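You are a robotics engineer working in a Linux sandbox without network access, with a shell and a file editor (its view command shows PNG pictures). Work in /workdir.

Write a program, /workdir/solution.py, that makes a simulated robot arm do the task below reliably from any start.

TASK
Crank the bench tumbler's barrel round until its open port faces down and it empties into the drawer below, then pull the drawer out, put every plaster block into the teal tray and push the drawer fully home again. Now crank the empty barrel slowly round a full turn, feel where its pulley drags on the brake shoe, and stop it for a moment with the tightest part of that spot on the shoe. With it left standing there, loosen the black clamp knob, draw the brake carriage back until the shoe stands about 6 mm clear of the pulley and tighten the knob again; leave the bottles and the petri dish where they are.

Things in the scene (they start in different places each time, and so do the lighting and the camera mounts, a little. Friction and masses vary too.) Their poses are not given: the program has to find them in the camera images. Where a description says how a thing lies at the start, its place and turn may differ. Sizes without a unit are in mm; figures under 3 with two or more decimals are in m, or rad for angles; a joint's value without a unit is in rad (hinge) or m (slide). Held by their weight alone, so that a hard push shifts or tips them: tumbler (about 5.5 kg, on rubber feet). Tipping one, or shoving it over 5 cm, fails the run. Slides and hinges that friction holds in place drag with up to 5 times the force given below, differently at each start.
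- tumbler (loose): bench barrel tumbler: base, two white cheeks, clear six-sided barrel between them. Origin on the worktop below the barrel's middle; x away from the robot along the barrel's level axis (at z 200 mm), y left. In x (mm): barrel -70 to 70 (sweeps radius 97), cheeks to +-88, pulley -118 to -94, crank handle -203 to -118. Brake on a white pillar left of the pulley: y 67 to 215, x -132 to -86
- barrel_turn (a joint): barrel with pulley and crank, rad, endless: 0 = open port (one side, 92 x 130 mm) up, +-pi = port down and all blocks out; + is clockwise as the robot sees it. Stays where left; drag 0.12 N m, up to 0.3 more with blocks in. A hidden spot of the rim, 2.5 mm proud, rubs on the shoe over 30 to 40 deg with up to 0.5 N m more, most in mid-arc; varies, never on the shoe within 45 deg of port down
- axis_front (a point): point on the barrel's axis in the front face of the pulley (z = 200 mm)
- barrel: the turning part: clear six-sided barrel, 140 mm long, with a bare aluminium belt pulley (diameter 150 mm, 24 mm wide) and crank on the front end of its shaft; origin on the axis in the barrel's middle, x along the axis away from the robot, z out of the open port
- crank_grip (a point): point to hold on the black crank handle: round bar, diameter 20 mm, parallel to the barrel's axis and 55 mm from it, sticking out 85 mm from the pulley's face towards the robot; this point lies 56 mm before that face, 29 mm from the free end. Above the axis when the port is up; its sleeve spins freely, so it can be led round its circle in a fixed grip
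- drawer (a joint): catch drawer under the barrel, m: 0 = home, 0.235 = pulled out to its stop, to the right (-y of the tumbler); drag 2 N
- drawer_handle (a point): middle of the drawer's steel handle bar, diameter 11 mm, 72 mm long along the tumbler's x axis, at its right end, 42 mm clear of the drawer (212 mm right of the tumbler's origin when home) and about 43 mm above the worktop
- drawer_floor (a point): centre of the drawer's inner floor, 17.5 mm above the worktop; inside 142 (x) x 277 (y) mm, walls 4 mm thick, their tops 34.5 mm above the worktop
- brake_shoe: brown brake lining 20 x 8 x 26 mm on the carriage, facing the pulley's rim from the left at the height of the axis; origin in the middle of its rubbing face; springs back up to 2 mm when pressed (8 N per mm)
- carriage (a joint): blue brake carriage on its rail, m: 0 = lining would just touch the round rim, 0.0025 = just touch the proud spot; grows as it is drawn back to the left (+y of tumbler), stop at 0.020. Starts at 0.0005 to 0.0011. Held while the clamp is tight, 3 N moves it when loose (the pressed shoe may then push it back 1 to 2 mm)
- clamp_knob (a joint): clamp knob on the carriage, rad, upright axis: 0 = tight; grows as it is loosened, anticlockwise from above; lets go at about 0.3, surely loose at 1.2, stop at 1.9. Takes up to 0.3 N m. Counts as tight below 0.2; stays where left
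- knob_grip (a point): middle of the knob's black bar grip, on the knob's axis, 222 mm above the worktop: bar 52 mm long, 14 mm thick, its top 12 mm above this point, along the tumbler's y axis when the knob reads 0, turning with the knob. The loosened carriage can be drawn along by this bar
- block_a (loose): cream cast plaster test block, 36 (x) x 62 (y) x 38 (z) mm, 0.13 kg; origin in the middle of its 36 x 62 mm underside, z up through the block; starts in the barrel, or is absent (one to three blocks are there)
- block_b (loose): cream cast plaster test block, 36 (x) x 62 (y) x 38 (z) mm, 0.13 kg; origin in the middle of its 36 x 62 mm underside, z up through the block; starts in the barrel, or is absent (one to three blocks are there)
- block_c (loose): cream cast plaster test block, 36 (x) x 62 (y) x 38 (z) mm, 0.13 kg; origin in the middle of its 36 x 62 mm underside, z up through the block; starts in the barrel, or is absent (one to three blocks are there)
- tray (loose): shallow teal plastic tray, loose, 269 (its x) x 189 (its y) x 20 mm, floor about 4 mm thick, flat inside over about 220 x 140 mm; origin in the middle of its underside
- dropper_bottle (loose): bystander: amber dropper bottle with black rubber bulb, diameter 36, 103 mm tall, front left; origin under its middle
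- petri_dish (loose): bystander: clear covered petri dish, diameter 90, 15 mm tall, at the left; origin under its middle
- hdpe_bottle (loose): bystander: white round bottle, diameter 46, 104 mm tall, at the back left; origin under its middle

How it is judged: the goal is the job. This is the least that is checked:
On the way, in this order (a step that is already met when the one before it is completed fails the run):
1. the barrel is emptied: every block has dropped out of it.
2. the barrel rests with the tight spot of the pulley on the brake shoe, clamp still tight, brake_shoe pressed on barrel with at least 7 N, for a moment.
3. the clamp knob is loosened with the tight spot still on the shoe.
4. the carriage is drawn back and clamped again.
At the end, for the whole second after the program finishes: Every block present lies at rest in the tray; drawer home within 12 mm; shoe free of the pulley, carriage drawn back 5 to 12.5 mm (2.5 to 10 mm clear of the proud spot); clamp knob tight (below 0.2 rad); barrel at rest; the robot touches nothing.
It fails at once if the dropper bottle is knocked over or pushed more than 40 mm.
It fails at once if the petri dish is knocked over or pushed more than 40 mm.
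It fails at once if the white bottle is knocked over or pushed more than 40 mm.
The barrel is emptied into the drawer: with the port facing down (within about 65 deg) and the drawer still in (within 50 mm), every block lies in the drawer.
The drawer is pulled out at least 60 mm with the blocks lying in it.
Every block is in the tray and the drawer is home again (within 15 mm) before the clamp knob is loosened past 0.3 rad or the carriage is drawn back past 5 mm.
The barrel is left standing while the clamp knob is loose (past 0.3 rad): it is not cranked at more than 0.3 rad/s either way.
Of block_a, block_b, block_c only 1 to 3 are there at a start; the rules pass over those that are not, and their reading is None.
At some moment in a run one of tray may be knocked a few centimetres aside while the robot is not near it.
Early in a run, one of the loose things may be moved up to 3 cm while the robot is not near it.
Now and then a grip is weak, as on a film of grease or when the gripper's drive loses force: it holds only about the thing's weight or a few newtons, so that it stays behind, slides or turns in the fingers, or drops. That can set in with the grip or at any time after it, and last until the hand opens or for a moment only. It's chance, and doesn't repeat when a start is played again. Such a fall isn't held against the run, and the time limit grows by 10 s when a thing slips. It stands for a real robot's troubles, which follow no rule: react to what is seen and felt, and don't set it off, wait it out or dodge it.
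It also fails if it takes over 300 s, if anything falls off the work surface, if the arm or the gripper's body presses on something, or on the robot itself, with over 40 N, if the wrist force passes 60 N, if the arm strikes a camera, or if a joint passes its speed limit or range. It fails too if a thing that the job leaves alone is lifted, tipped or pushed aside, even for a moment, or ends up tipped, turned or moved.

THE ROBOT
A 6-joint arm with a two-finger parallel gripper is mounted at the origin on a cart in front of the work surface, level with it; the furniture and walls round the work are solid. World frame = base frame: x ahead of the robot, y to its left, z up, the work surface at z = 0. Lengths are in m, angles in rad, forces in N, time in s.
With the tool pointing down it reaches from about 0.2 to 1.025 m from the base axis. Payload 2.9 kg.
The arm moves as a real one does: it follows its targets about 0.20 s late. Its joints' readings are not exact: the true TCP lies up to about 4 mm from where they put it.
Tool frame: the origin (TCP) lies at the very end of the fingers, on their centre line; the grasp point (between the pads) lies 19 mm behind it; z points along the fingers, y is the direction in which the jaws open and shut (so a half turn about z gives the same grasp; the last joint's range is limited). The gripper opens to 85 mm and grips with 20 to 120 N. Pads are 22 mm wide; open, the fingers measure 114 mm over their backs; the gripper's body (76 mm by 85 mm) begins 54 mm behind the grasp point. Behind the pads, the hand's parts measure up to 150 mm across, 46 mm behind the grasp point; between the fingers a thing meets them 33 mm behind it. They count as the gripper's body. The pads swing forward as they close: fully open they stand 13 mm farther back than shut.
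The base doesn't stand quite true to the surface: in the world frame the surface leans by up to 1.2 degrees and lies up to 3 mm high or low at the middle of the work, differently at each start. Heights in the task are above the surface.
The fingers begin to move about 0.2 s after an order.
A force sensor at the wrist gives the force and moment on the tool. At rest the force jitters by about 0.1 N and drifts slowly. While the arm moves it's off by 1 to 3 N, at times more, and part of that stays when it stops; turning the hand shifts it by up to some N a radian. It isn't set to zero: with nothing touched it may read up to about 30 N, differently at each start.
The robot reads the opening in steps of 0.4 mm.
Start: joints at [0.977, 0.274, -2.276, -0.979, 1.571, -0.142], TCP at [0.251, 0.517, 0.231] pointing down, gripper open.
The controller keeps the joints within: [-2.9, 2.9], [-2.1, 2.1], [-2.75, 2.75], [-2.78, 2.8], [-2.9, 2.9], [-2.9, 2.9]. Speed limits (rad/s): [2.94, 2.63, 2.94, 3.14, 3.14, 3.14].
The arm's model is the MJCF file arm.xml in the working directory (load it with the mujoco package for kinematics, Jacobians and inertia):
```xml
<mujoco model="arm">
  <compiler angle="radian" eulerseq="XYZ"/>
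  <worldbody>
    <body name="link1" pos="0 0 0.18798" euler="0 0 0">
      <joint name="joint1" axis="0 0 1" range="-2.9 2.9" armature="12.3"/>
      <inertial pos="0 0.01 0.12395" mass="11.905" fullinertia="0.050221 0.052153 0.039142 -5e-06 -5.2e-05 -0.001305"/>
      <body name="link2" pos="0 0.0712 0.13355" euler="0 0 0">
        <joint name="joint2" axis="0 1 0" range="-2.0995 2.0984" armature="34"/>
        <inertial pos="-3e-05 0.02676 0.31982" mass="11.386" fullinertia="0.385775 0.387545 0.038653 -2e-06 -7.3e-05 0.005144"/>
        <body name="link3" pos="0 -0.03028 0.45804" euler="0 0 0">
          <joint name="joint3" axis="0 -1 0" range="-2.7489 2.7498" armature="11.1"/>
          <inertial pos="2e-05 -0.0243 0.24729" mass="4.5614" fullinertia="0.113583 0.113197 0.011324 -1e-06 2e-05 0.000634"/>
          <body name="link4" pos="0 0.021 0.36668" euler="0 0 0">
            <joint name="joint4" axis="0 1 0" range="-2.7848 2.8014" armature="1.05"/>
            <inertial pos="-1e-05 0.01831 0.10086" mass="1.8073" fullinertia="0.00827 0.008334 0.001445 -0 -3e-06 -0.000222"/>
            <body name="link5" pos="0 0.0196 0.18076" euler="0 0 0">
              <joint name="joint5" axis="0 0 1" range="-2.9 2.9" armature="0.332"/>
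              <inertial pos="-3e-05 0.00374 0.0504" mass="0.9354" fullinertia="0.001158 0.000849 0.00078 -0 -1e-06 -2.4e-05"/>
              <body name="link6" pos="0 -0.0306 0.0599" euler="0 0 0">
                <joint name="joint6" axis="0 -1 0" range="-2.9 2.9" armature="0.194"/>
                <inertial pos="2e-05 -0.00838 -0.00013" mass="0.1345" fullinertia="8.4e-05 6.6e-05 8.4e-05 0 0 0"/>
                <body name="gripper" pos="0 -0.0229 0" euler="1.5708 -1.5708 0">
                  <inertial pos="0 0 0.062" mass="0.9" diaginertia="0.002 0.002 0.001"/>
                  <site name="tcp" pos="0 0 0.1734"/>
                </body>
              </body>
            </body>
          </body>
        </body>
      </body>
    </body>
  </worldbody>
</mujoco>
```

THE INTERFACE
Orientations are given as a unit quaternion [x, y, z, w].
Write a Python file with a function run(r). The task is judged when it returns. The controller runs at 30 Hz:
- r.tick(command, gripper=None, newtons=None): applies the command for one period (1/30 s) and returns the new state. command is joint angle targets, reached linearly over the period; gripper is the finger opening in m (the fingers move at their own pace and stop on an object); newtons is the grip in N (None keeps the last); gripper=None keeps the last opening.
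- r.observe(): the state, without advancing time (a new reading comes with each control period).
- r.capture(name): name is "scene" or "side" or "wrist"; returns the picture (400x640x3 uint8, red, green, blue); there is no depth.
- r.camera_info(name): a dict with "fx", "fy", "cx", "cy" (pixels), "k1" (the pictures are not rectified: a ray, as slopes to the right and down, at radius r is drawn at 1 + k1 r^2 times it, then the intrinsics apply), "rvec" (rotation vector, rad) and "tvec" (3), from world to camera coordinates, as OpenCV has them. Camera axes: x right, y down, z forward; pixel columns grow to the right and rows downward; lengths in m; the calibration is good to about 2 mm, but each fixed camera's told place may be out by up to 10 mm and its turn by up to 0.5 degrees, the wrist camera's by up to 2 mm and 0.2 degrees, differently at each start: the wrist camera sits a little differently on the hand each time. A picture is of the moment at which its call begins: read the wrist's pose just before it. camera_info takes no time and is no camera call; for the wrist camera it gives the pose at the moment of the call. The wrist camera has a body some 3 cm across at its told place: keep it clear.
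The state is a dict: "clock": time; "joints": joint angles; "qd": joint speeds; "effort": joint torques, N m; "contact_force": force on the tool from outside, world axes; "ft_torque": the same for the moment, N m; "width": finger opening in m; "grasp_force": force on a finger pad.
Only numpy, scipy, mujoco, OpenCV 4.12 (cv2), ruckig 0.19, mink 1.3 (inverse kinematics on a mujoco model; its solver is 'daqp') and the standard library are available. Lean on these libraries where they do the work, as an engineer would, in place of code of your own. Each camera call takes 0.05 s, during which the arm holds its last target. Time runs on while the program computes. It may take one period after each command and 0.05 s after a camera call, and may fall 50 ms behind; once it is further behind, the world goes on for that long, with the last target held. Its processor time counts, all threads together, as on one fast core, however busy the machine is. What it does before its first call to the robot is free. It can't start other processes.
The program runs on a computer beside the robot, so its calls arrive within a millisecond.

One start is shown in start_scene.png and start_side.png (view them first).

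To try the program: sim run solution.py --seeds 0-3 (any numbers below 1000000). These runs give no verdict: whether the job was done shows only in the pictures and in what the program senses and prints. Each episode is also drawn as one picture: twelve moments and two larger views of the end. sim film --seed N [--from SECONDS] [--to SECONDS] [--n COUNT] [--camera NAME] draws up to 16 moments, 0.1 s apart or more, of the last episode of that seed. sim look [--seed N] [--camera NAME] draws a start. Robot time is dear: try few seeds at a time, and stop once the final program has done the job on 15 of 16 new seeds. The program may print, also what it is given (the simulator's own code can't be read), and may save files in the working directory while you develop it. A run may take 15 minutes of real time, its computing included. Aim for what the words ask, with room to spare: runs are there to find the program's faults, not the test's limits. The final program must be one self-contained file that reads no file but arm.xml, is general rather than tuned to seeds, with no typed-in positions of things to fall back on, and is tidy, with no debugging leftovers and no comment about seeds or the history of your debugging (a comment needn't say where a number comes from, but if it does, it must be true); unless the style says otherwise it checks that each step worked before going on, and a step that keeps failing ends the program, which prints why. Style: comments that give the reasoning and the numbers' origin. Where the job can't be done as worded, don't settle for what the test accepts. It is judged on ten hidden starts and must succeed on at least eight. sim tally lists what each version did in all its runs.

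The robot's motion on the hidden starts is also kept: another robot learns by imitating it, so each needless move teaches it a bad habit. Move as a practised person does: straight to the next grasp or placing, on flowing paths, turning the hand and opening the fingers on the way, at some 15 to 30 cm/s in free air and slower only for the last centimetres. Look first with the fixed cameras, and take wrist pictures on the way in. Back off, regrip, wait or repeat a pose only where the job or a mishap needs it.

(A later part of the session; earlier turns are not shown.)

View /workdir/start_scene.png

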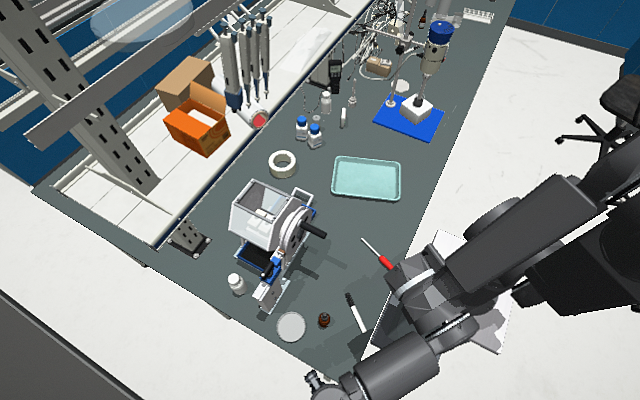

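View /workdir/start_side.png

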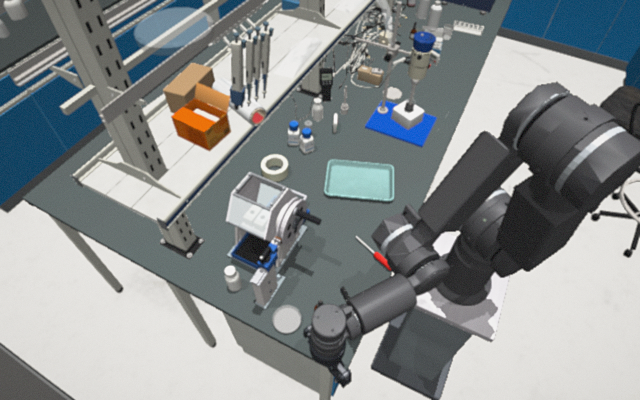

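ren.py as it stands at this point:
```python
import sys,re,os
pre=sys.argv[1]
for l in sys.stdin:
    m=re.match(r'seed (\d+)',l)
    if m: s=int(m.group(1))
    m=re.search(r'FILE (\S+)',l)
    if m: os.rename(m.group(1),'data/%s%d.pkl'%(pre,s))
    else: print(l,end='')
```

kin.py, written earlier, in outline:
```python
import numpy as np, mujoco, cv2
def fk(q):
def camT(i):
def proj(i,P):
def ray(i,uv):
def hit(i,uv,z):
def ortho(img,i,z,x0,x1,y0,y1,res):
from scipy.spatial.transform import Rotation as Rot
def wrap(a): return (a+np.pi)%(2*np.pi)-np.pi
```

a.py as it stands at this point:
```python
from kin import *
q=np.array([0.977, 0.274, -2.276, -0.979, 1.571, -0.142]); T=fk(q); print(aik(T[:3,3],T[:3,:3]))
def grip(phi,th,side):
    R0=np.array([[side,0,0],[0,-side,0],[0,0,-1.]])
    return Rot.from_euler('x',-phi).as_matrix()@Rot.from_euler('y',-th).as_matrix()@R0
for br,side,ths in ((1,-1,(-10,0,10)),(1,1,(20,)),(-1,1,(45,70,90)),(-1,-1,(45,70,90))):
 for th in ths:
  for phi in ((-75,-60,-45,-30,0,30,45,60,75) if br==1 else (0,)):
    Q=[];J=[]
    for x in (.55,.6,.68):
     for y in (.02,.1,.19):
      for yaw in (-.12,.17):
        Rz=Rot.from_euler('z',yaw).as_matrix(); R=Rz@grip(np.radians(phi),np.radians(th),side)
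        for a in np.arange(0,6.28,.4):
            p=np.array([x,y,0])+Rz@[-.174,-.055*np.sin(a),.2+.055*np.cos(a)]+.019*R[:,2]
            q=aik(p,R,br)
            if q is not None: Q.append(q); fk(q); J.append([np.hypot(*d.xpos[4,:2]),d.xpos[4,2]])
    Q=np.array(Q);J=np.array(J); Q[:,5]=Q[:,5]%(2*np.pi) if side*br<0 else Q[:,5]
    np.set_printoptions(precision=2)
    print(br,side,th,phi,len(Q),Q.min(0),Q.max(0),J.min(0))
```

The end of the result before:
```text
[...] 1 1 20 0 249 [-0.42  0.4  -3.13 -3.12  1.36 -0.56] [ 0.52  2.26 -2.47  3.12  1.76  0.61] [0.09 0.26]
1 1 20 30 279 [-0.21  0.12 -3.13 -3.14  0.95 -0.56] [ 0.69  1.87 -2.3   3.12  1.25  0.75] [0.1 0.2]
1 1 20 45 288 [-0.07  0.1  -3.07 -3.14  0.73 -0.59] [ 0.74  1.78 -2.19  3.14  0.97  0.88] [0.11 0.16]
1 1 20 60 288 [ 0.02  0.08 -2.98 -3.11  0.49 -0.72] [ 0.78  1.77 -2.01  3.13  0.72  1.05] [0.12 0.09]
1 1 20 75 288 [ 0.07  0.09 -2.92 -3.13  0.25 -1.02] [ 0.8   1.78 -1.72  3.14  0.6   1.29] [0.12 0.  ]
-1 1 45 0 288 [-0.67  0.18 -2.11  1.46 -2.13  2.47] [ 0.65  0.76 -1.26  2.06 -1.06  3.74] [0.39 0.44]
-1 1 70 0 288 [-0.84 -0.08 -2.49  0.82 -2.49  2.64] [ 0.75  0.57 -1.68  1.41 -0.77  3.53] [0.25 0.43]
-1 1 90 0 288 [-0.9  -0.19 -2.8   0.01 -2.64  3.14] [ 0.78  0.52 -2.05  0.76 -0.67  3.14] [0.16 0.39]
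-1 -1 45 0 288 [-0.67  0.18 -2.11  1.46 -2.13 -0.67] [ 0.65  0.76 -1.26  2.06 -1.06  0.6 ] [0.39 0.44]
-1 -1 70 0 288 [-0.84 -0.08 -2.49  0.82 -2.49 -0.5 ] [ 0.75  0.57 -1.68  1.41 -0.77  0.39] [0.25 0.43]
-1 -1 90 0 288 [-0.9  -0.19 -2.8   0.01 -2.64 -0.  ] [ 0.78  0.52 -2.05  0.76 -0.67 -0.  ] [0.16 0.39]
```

```bash
cd /workdir; (cat kin.py; cat <<'E'
import pickle,os,time
def chart(q): return np.r_[fk(q)[:3,3],q[1]-q[2]+q[3],q[4],q[5]]
def unchart(c,q):
    q=q.copy(); J=np.zeros((3,6))
    for _ in range(6):
        q[3]=c[3]-q[1]+q[2]; q[4:]=c[4:]; e=c[:3]-fk(q)[:3,3]; mujoco.mj_comPos(m,d); mujoco.mj_jacSite(m,d,J,None,0)
        q[:3]+=np.linalg.solve(np.c_[J[:,0],J[:,1]-J[:,3],J[:,2]+J[:,3]],e)
    q[3]=c[3]-q[1]+q[2]; return q
def ori(yaw,th,side):
    return Rot.from_euler('z',yaw).as_matrix()@Rot.from_euler('y',-np.radians(th)).as_matrix()@np.diag([side,-side,-1.])
def run(r):
    q=r.observe()['joints'].copy(); S=[]; L=[]
    def snap():
        S.append({n:(r.camera_info(n),r.capture(n)) for n in ('wrist','scene','side')}); S[-1]['s']=r.observe()
    def go(p,R,br,T):
        nonlocal q
        a=chart(q); b=chart(aik(np.array(p),R,br)); n=int(T*30)
        for i in range(n+12):
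            u=min(1,(i+1)/n); u=u**3*(10-15*u+6*u*u); q=unchart(a+(b-a)*u,q); s=r.tick(q); L.append((q.copy(),s))
        snap()
    snap()
    go([.33,.14,.38],ori(.1,50,-1),-1,4)
    go([.36,.15,.32],ori(.1,50,-1),-1,1.2)
    go([.35,.15,.21],ori(.1,50,-1),-1,1.2)
    go([.34,.25,.36],ori(.1,50,-1),-1,1.5)
    go([.40,.28,.42],ori(0,0,1),1,4)
    go([.47,.29,.32],ori(.1,0,1),1,1.5)
    go([.50,.27,.30],ori(1.5,0,1),1,1.5)
    go([.58,.15,.42],ori(0,0,1),1,1.5)
    go([.58,-.1,.36],ori(0,0,1),1,1.5)
    go([.6,-.12,.15],ori(0,0,1),1,1.5)
    go([.6,-.16,.15],ori(-1.5,0,1),1,1.5)
    f='data/t%d_%d.pkl'%(time.time()*1000,os.getpid())
    pickle.dump((S,L),open(f,'wb')); print('FILE',f)
E
) > ex.py; time sim run ex.py --seeds 1 | python3 ren.py e; ls pics
cat > a.py <<'E'
from kin import *
import pickle
S,L=pickle.load(open('data/e1.pkl','rb'))
cv2.imwrite('v.png',np.vstack([np.hstack([s['wrist'][1] for s in S[i:i+3]]) for i in range(0,12,3)])[...,::-1])
cv2.imwrite('v2.png',np.vstack([np.hstack([s['side'][1] for s in S[i:i+3]]) for i in range(0,12,3)])[...,::-1])
E
python3 a.py
```

View /workdir/v.png

View /workdir/v2.png

```text
seed 1: ran (28.4 s)
  peaks (forces smoothed over 0.04 s; joint_speed as a share of its limit): {'wrist_N': 0.83, 'joint_speed': 0.55}
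  printed:
seed 1 drawn, picture: /workdir/pics/film_19_1.png
1 run
film_19_1.png
look_1.png
look_2.png
look_3.png
look_4.png
look_5.png
look_6.png

real	1m22.834s
user	0m0.077s
sys	0m0.029s
```

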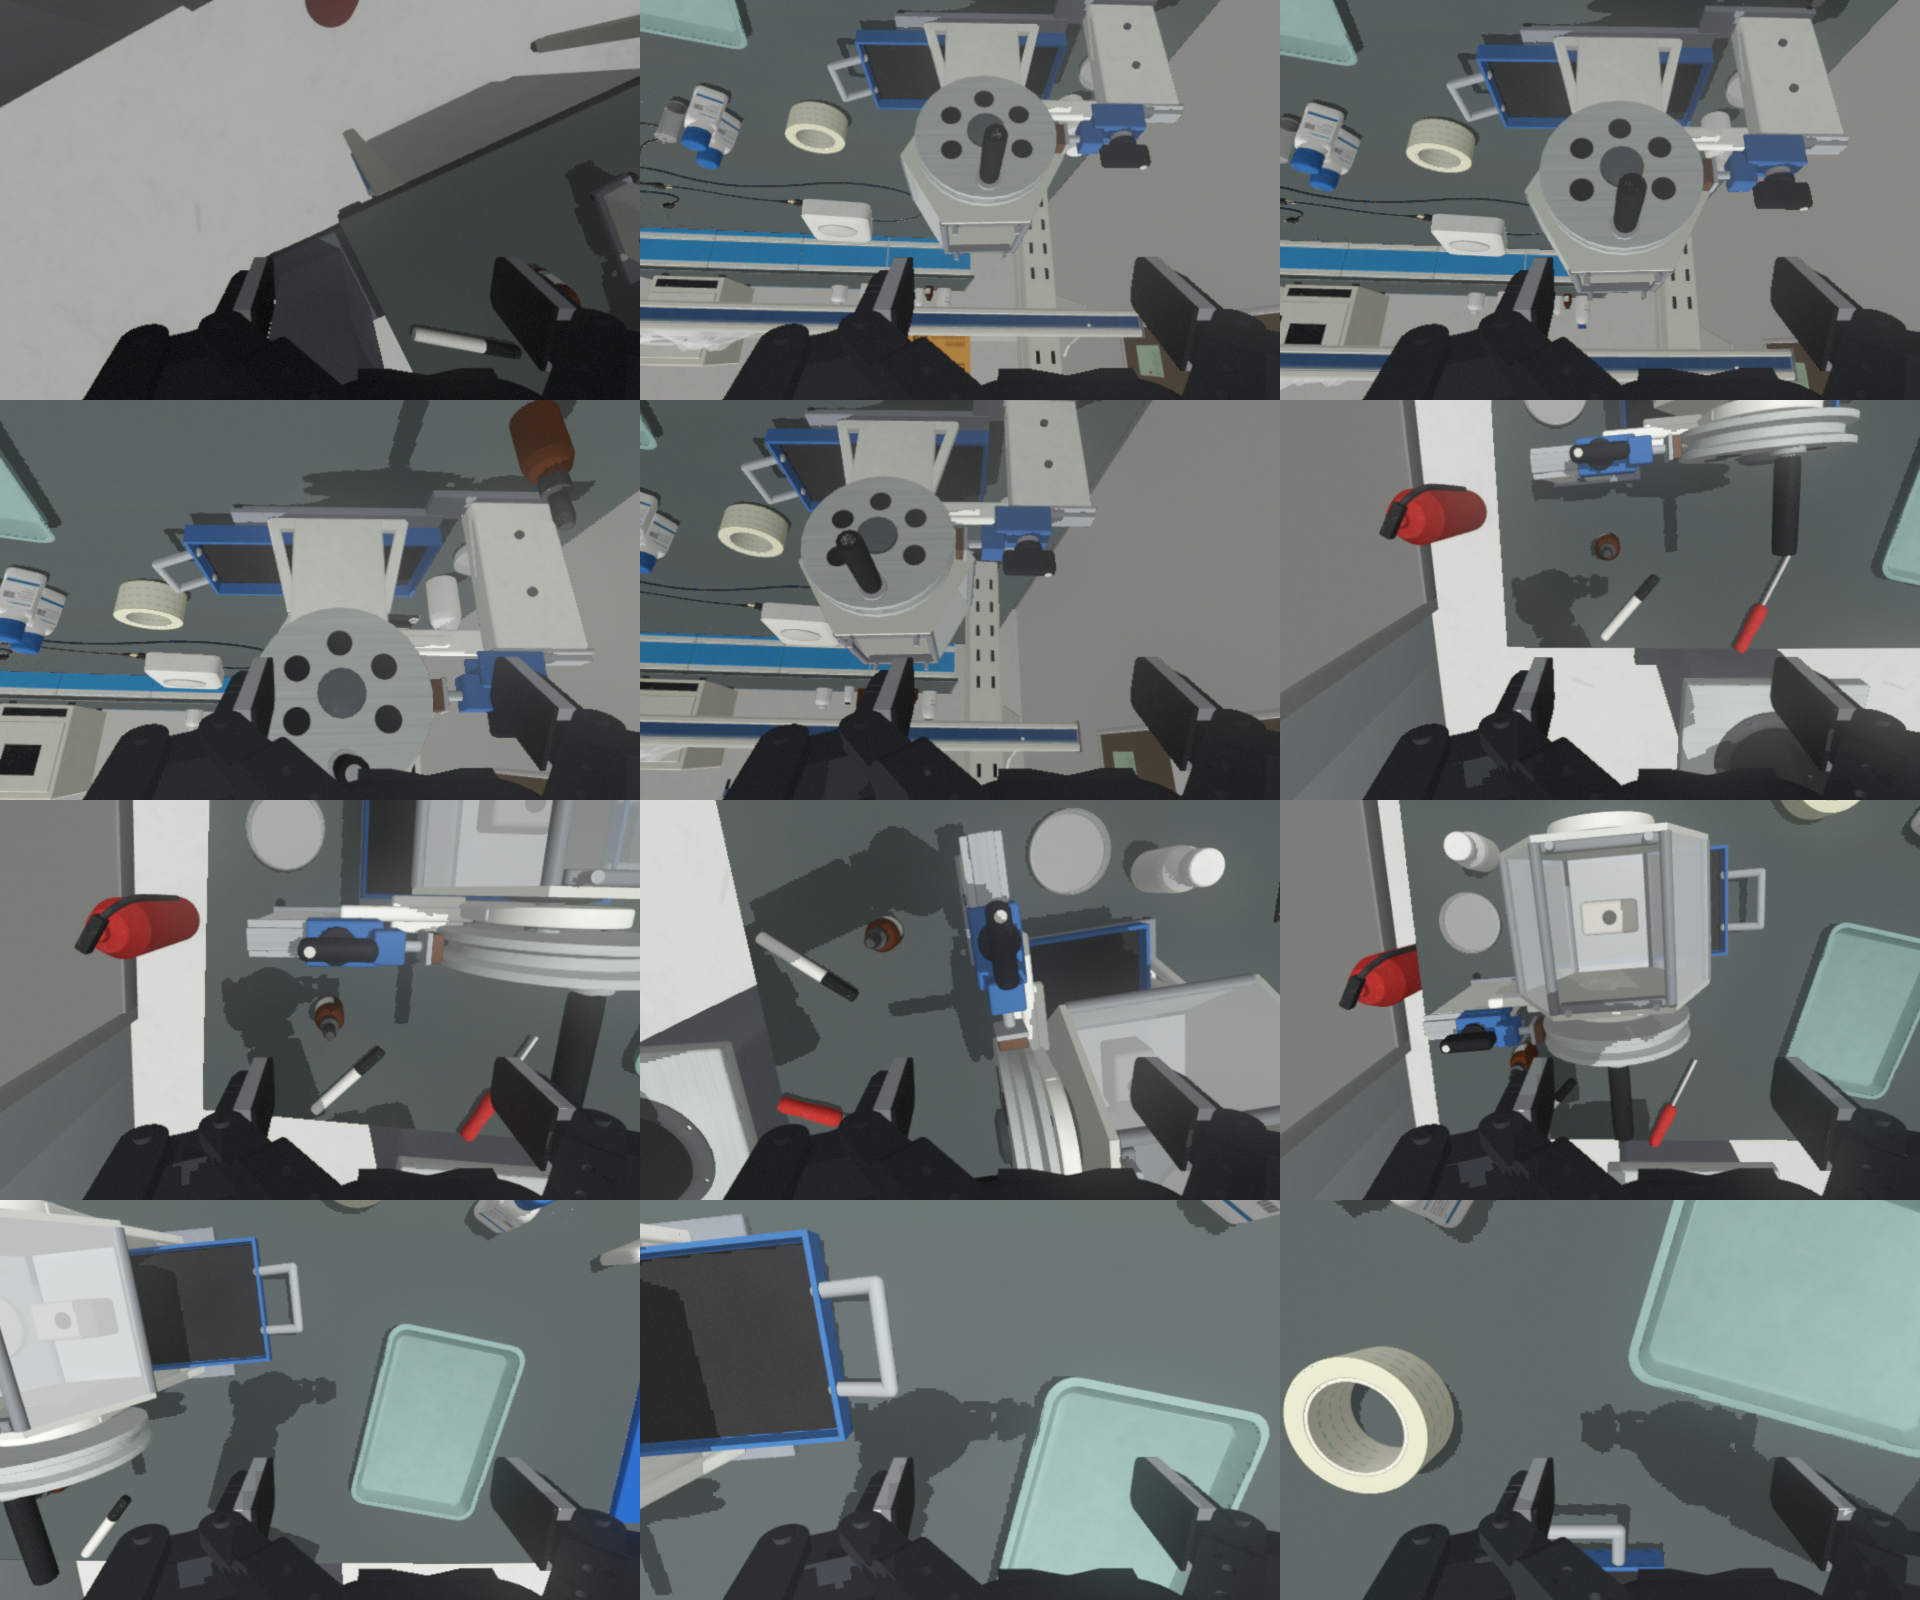

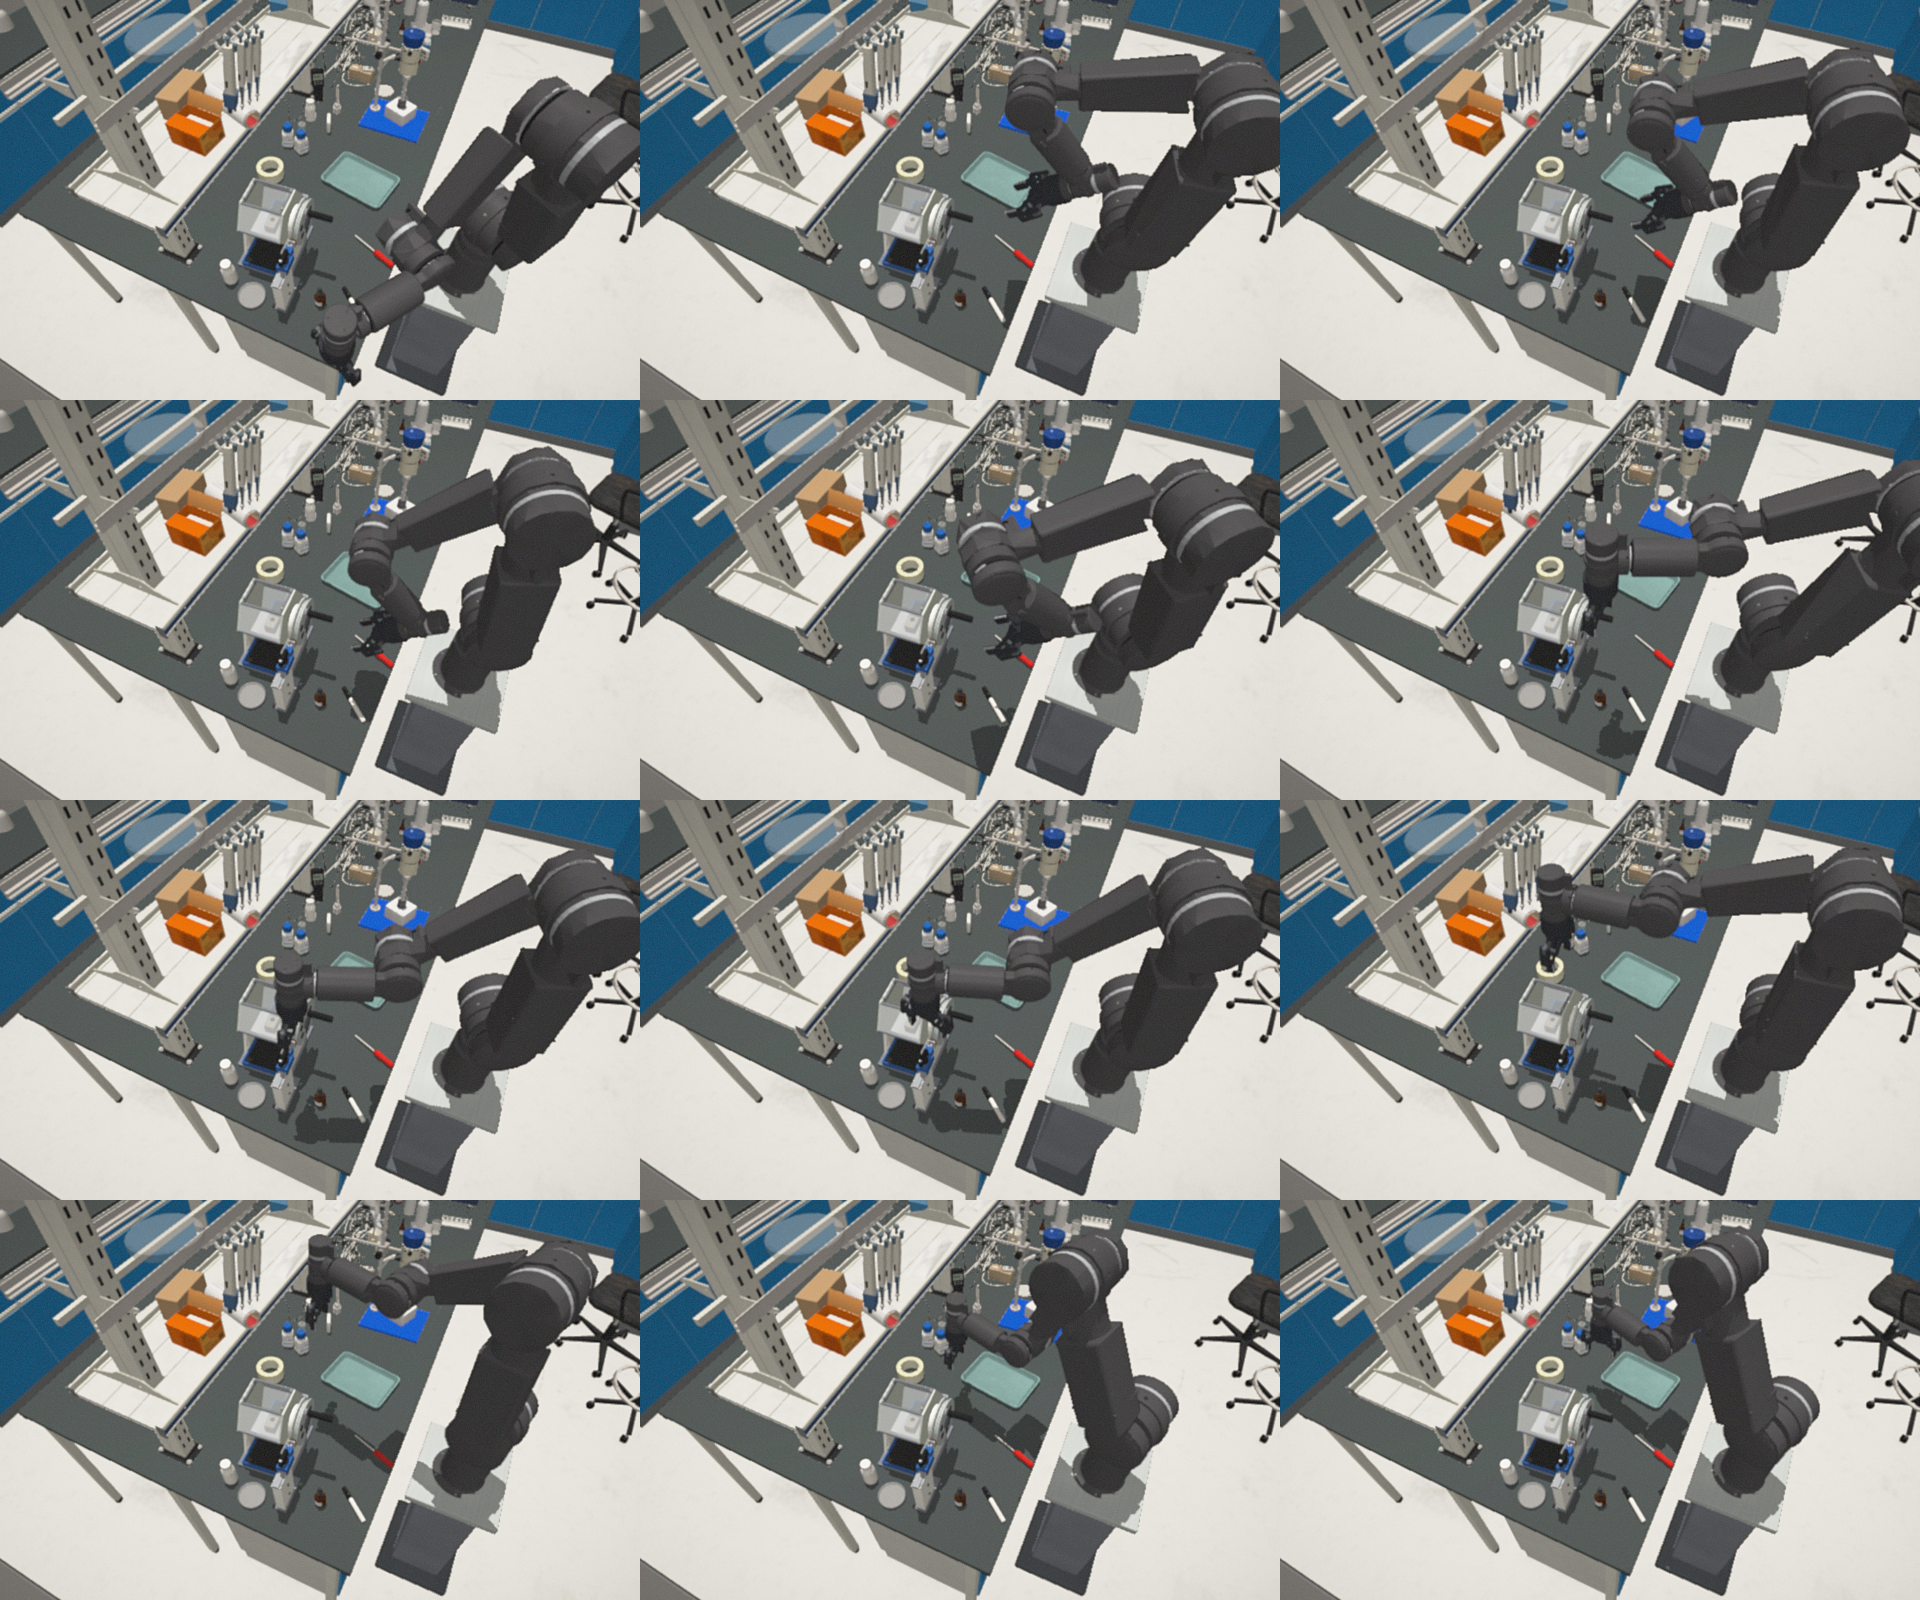

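```bash
cd /workdir; cat > a.py <<'E'
from kin import *
import pickle
S,L=pickle.load(open('data/e1.pkl','rb'))
def z(i,x0,y0,w,h,k): return cv2.resize(S[i]['wrist'][1][y0:y0+h,x0:x0+w],None,fx=k,fy=k,interpolation=cv2.INTER_CUBIC)
cv2.imwrite('v.png',z(2,150,0,450,320,4)[...,::-1])
cv2.imwrite('v2.png',np.hstack([z(6,230,80,250,250,4),z(7,250,20,250,250,4)])[...,::-1])
Q=np.array([l[0] for l in L]); A=np.array([l[1]['joints'] for l in L]); F=np.array([l[1]['contact_force'] for l in L]); t=np.array([l[1]['clock'] for l in L])
try:
    import matplotlib; print('mpl')
except Exception as e: print(e)
for i in range(100,135,2): print(t[i],Q[i]-A[i],(Q[i]-Q[i-1])*30,F[i])
for s in S: print(s['s']['contact_force'],s['s']['ft_torque'])
E
python3 a.py
```

View /workdir/v.png

View /workdir/v2.png

```text
No module named 'matplotlib'
3.5167 [-0.1051  0.0378  0.0585  0.1126 -0.1066  0.0116] [-0.4077  0.1244  0.2356  0.4269 -0.4214  0.0325] [  0.8229 -12.5038  -5.9075]
3.5833 [-0.0929  0.0353  0.0504  0.0961 -0.0928  0.0105] [-0.3443  0.1083  0.1953  0.3516 -0.353   0.0272] [  1.5136 -12.6817  -6.9257]
3.65 [-0.0806  0.0324  0.0425  0.0807 -0.0793  0.0095] [-0.2826  0.0909  0.1576  0.2824 -0.2879  0.0222] [  1.6903 -12.5549  -6.6915]
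3.7167 [-0.0685  0.0292  0.035   0.0664 -0.0664  0.0085] [-0.2237  0.0731  0.123   0.2198 -0.2268  0.0175] [  1.9228 -12.5443  -6.1118]
3.7833 [-0.0568  0.0258  0.0279  0.0533 -0.0541  0.0075] [-0.1692  0.0559  0.0919  0.164  -0.1709  0.0132] [  2.0994 -12.2111  -5.9481]
3.85 [-0.0458  0.0225  0.0215  0.0416 -0.0427  0.0065] [-0.1201  0.04    0.0647  0.1153 -0.121   0.0093] [  2.1292 -12.4182  -6.2493]
3.9167 [-0.0353  0.0185  0.016   0.031  -0.032   0.0048] [-0.0777  0.026   0.0416  0.0741 -0.0782  0.006 ] [  1.4792 -12.3722  -6.3562]
3.9833 [-0.0255  0.0137  0.0113  0.0219 -0.0228  0.0035] [-0.0434  0.0146  0.0231  0.0412 -0.0436  0.0034] [  1.4838 -12.4279  -6.1725]
4.05 [-0.017   0.0091  0.0076  0.0145 -0.0151  0.0025] [-0.0183  0.0062  0.0097  0.0173 -0.0184  0.0014] [  1.8497 -12.2241  -6.1194]
4.1167 [-0.0105  0.0054  0.0047  0.0088 -0.0092  0.0017] [-0.0036  0.0012  0.0019  0.0034 -0.0036  0.0003] [  2.2127 -12.608   -6.0841]
4.1833 [-0.006   0.003   0.0028  0.0049 -0.0051  0.0011] [ 0.  0.  0. -0.  0.  0.] [  1.8931 -12.6622  -6.125 ]
4.25 [-0.0035  0.0017  0.0016  0.0026 -0.0028  0.0008] [0. 0. 0. 0. 0. 0.] [  1.7773 -12.7453  -6.3186]
4.3167 [-0.0022  0.0012  0.0011  0.0014 -0.0015  0.0005] [0. 0. 0. 0. 0. 0.] [  1.8258 -12.4978  -6.1401]
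4.3833 [-0.0015  0.001   0.0007  0.0007 -0.0008  0.0004] [0. 0. 0. 0. 0. 0.] [  1.594  -12.3131  -6.287 ]
4.45 [-0.0011  0.0008  0.0005  0.0004 -0.0004  0.0003] [0. 0. 0. 0. 0. 0.] [  1.4597 -12.5536  -6.3003]
4.5167 [-0.0009  0.0006  0.0004  0.0002 -0.0002  0.0002] [0. 0. 0. 0. 0. 0.] [  1.6682 -12.555   -6.341 ]
4.7333 [-0.0003  0.0002  0.0001 -0.     -0.      0.0001] [ 0.0001  0.0006 -0.0005 -0.0011  0.0001  0.    ] [  1.5401 -12.5348  -6.3271]
4.8 [-0.0001  0.0006 -0.0003 -0.0009  0.      0.0001] [ 0.0014  0.0103 -0.0079 -0.0182  0.001   0.0008] [  1.6709 -12.3249  -6.1815]
[  2.1917 -13.5445  -6.1697] [-0.1481  0.0592 -0.1939]
[  1.4229 -12.6086  -6.3557] [-0.2724  0.4355  0.0727]
[  1.4119 -12.5583  -6.1278] [-0.2614  0.4448  0.0772]
[  2.0142 -12.6022  -5.8709] [-0.2781  0.4491  0.0711]
[  1.9265 -12.8327  -6.2507] [-0.2815  0.4391  0.0731]
[  1.5996 -13.2235  -6.36  ] [-0.0363  0.0962 -0.2054]
[  1.6118 -13.433   -6.052 ] [-0.058   0.0964 -0.2121]
[  2.4795 -13.58    -5.9432] [-0.1683  0.0143 -0.1126]
[  1.7008 -13.6129  -6.4054] [-0.0415  0.0976 -0.2155]
[  1.6865 -13.1512  -5.7882] [-0.0295  0.0857 -0.1952]
[  1.7705 -13.5077  -6.1167] [-0.0368  0.0889 -0.2126]
[  1.5862 -12.9144  -6.3629] [ 0.0411 -0.0261  0.0691]
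```

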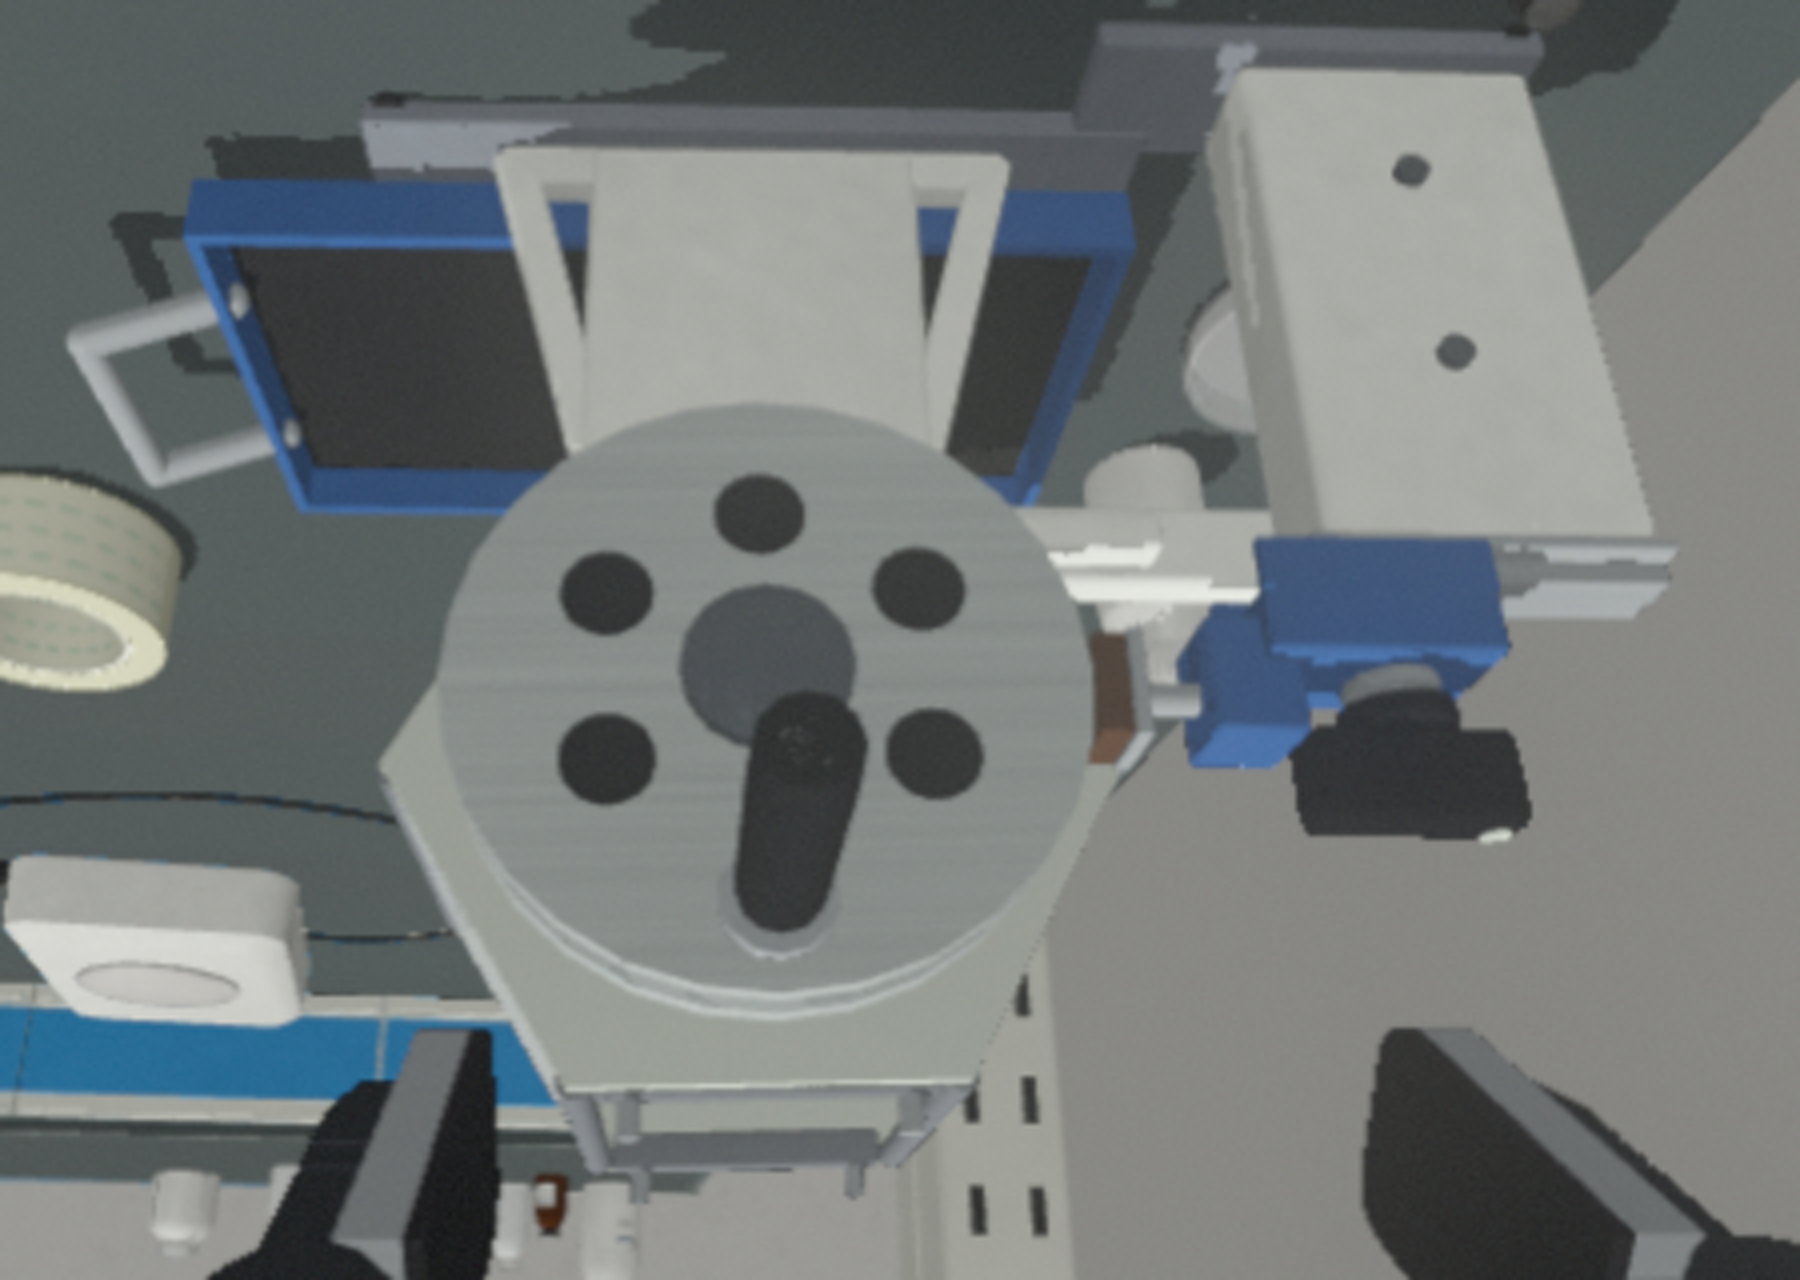

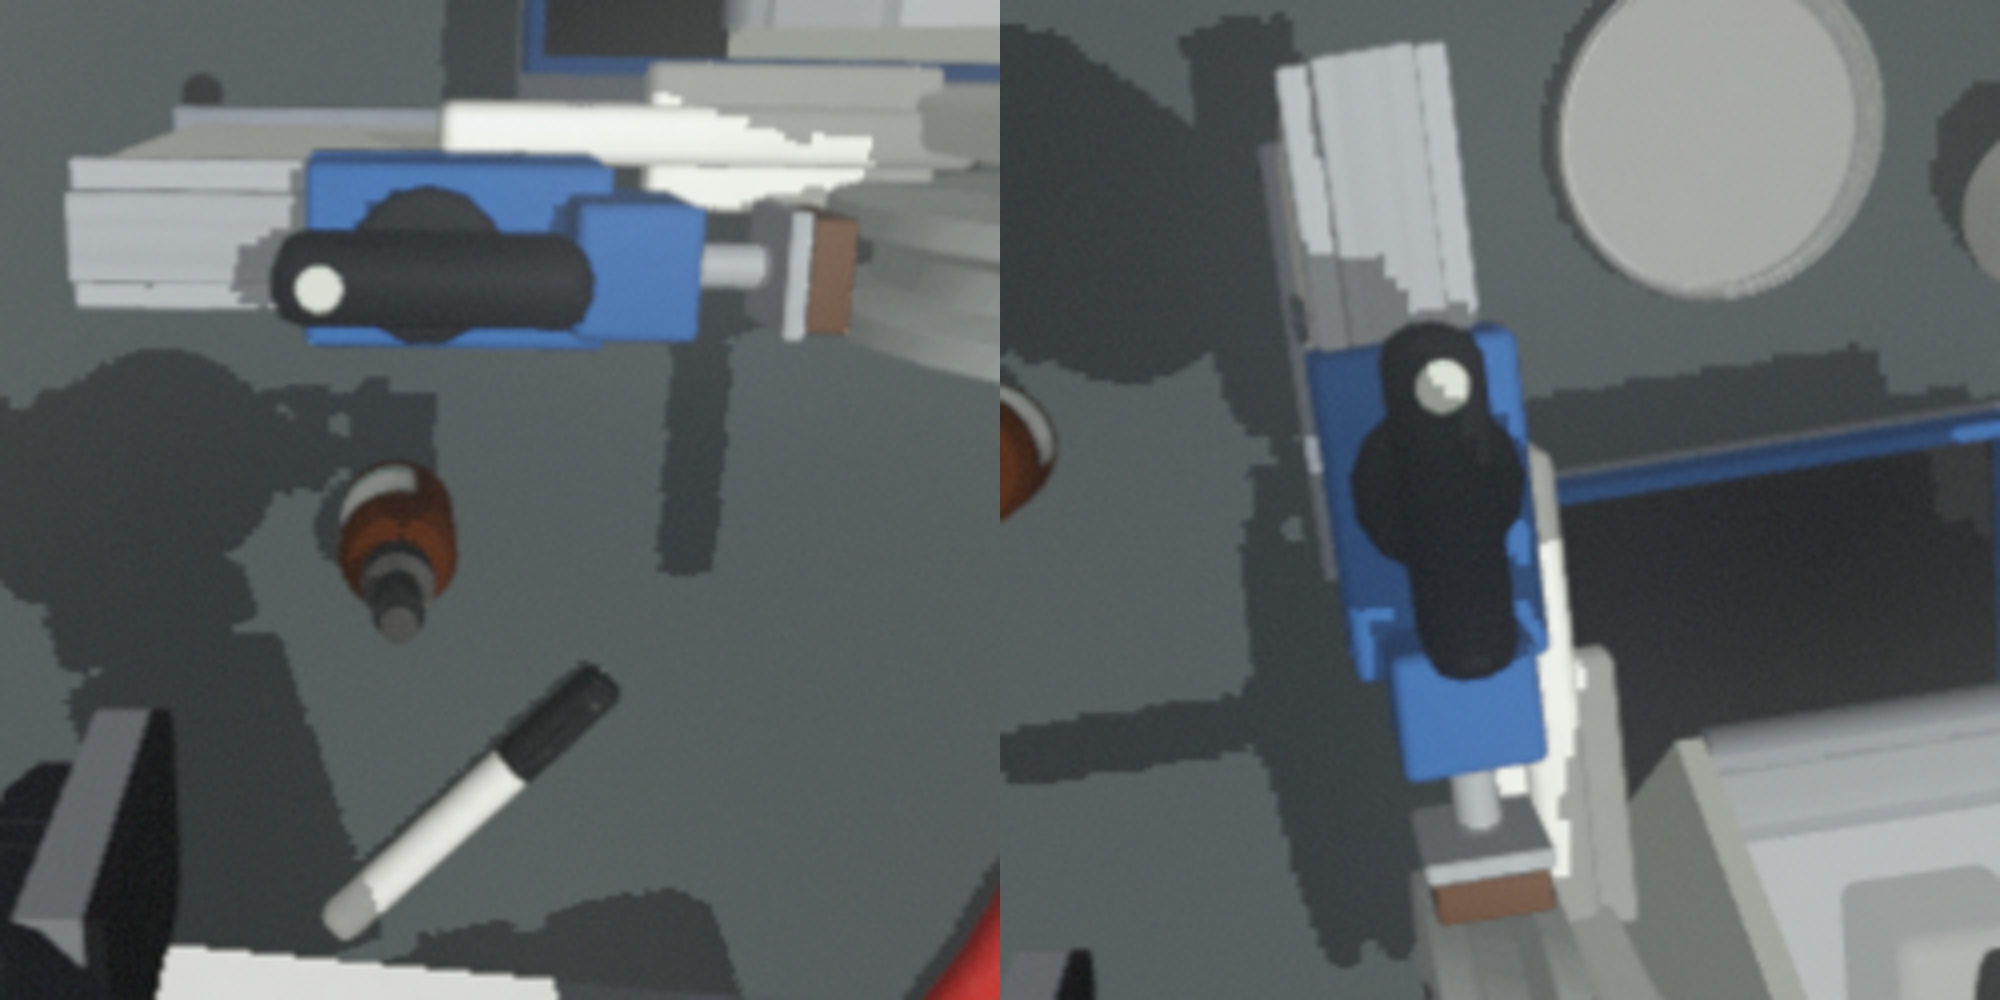

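```bash
cd /workdir; cat > a.py <<'E'
from kin import *
import pickle
from scipy.optimize import least_squares
S,L=pickle.load(open('data/e1.pkl','rb'))
def cen(i,u,v,r,dark=True):
    g=S[i]['wrist'][1].astype(float).mean(2); g=g if dark else -g
    p=g[v-r:v+r+1,u-r:u+r+1]; lo=np.median(g[v-1:v+2,u-1:u+2]); hi=np.percentile(p,80)
    n,lab=cv2.connectedComponents((p<(lo+hi)/2).astype(np.uint8)); mk=cv2.dilate((lab==lab[r,r]).astype(np.uint8),np.ones((3,3)))
    w=np.clip((hi-p)/(hi-lo)*1.2-.1,0,1)*mk; Y,X=np.mgrid[v-r:v+r+1,u-r:u+r+1]
    return np.array([(w*X).sum(),(w*Y).sum()])/w.sum(), np.sqrt(w.sum()/np.pi)
def tri(obs):
    f=lambda p: np.concatenate([proj(S[i]['wrist'][0],p)-uv for i,uv in obs]); s=least_squares(f,[.5,.2,.2]); return s.x,s.fun
H={'h180':[(1,344,99),(2,340,128),(3,339,243),(4,240,101)],
'hr120':[(1,311,115),(2,301,148),(3,296,267),(4,203,119)],
'hr60':[(1,310,149),(2,301,189),(3,296,321)],
'hl120':[(1,377,115),(2,379,147),(3,383,266),(4,276,118)],
'hl60':[(1,381,149),(2,383,188),(3,388,318),(4,276,155)],
's1':[(1,485,26),(2,502,42),(3,519,134),(4,403,22)],
's2':[(1,496,64),(2,513,87),(3,532,191),(4,408,64)]}
P={}
for k,o in H.items():
    c=[(i,cen(i,u,v,17 if k[0]=='h' else 8)) for i,u,v in o]; P[k],res=tri([(i,x[0]) for i,x in c]); print(k,P[k],res,[round(x[1],1) for i,x in c])
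c=[(i,cen(i,u,v,9,False)) for i,u,v in [(5,298,53),(6,309,152),(7,360,116),(8,165,248)]]; P['dot'],res=tri([(i,x[0]) for i,x in c]); print(P['dot'],res,c)
C=(P['hr120']+P['hl60']+P['hr60']+P['hl120'])/4
ey=P['hl60']+P['hl120']-P['hr60']-P['hr120']; ez=P['hl60']+P['hr60']-2*P['h180']; ey/=np.linalg.norm(ey); ez/=np.linalg.norm(ez); print(C,ey,ez,np.cross(ey,ez))
R=np.c_[np.cross(ey,ez),ey,ez]
for k in P: print(k,(P[k]-C)@R*1000+[-118,0,200])
z2=lambda u,v:(2,np.array([150+(u+.5)/4-.5,(v+.5)/4-.5]))
z6=lambda u,v:(6,np.array([230+(u+.5)/4-.5,80+(v+.5)/4-.5]))
z7=lambda u,v:(7,np.array([250+(u-1000+.5)/4-.5,20+(v+.5)/4-.5]))
for k,o in {'carr top front left':[z2(1509,650),z6(308,346),z7(1306,350)],'carr top front right':[z2(1274,652),z6(600,349),z7(1361,681)],
 'post top front right':[z2(1197,766),z6(697,340),z7(1409,781)],'post top back right':[z6(705,208),z7(1546,757)],'post top front left':[z2(1278,766),z7(1392,658)],
 'shoe top front':[z2(1092,762),z6(851,334),z7(1440,924)],'rail end top front':[z2(1668,580),z6(76,306),z7(1277,69)],'rail back':[z6(70,159),z7(1444,43)],'carr back left':[z6(309,166),z7(1513,330)],
 'drawer fr top':[z2(186,240),(10,np.array([201,239.]))],'drawer br top':[z2(301,513),(10,np.array([167,30.]))],
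 }.items():
    p,res=tri(o); print(k,(p-C)@R*1000+[-118,0,200],res)
E
python3 a.py
```

```text
h180 [0.5015 0.1555 0.1585] [-0.2281 -0.2594 -0.1413 -0.1046  0.5715 -0.1699 -0.3162  0.557 ] [np.float64(9.1), np.float64(10.6), np.float64(12.5), np.float64(9.7)]
hr120 [0.5049 0.1198 0.1805] [-0.243  -0.2765 -0.1526 -0.0992  0.6329 -0.1656 -0.3676  0.5616] [np.float64(9.3), np.float64(11.0), np.float64(13.0), np.float64(10.0)]
hr60 [0.5054 0.1208 0.2226] [-0.3764 -0.1196 -0.3129  0.0901  0.57    0.0108] [np.float64(10.0), np.float64(11.8), np.float64(14.0)]
hl120 [0.4986 0.1923 0.1787] [-0.2026 -0.2708 -0.1482 -0.0913  0.5582 -0.1973 -0.3183  0.5868] [np.float64(9.3), np.float64(11.0), np.float64(13.0), np.float64(10.1)]
hl60 [0.499  0.1933 0.2207] [-0.1972 -0.2224 -0.1519 -0.0926  0.5741 -0.2025 -0.344   0.5503] [np.float64(9.9), np.float64(11.8), np.float64(14.0), np.float64(10.8)]
s1 [0.4809 0.3307 0.0508] [-0.0987 -0.2853 -0.0739 -0.0695  0.2594 -0.1313 -0.1288  0.4965] [np.float64(3.8), np.float64(4.3), np.float64(4.8), np.float64(4.1)]
s2 [0.4815 0.3303 0.1112] [-0.0137 -0.29   -0.1165 -0.0714  0.3033 -0.1873 -0.2168  0.5697] [np.float64(4.0), np.float64(4.7), np.float64(5.3), np.float64(4.2)]
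[0.4994 0.326  0.2351] [-0.6607 -0.241  -0.3119 -0.4609  0.1424  0.0409  1.2399  1.1713] [(5, (array([297.7583,  52.1405]), np.float64(4.650067383605471))), (6, (array([309.2626, 151.8003]), np.float64(5.912590498025609))), (7, (array([360.6849, 115.6088]), np.float64(6.150593291631191))), (8, (array([165.2877, 248.4717]), np.float64(3.8256787240914103)))]
[0.502  0.1565 0.2006] [-0.0877  0.9958 -0.0255] [0.0103 0.0249 0.9996] [ 0.9961  0.0874 -0.0124]
h180 [-117.9971    0.0538  157.8654]
hr120 [-118.0437  -36.3486  178.9788]
hr60 [-117.9563  -36.4715  221.1379]
hl120 [-117.962    36.4435  178.9074]
hl60 [-118.038    36.3766  220.9759]
s1 [-121.8908  179.1304   54.37  ]
s2 [-122.0687  177.0487  114.7424]
dot [-106.2243  168.0703  238.6562]
carr top front left [-123.2563  172.6755  198.875 ] [ 3.3253 -1.0138 -0.4884 -0.4598  1.6079  2.4875]
carr top front right [-122.9466  117.445   198.5948] [ 2.3649 -0.8536  1.2133 -0.3497  0.6962  0.5735]
post top front right [-116.7019  103.4647  220.6891] [ 8.0777 -4.0741  2.1988 -0.3783  3.2152  3.4331]
post top back right [-95.4426 103.9542 213.4544] [-0.2875 -0.196  -0.1244  0.3143]
post top front left [-115.9904  122.5639  220.4272] [ 8.3856 -4.3496  4.4215  5.419 ]
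shoe top front [-115.5358   77.9091  219.3986] [ 5.6199 -3.4137  1.2112 -0.2316  2.267   2.9161]
rail end top front [-120.0951  218.8463  179.5083] [ 4.3696 -0.6768  1.0732 -0.1492  2.3912  1.6335]
rail back [-92.2567 221.0603 172.1477] [ 0.4535  0.1727  0.1052 -0.3848]
carr back left [-90.5833 172.2077 200.1453] [-0.174  -0.0852 -0.0524  0.1623]
drawer fr top [ -72.2009 -160.9911   30.4822] [2.4349 0.9536 1.6306 0.6585]
drawer br top [  76.5968 -162.8241   29.5763] [0.7528 0.5324 0.3383 0.1242]
```

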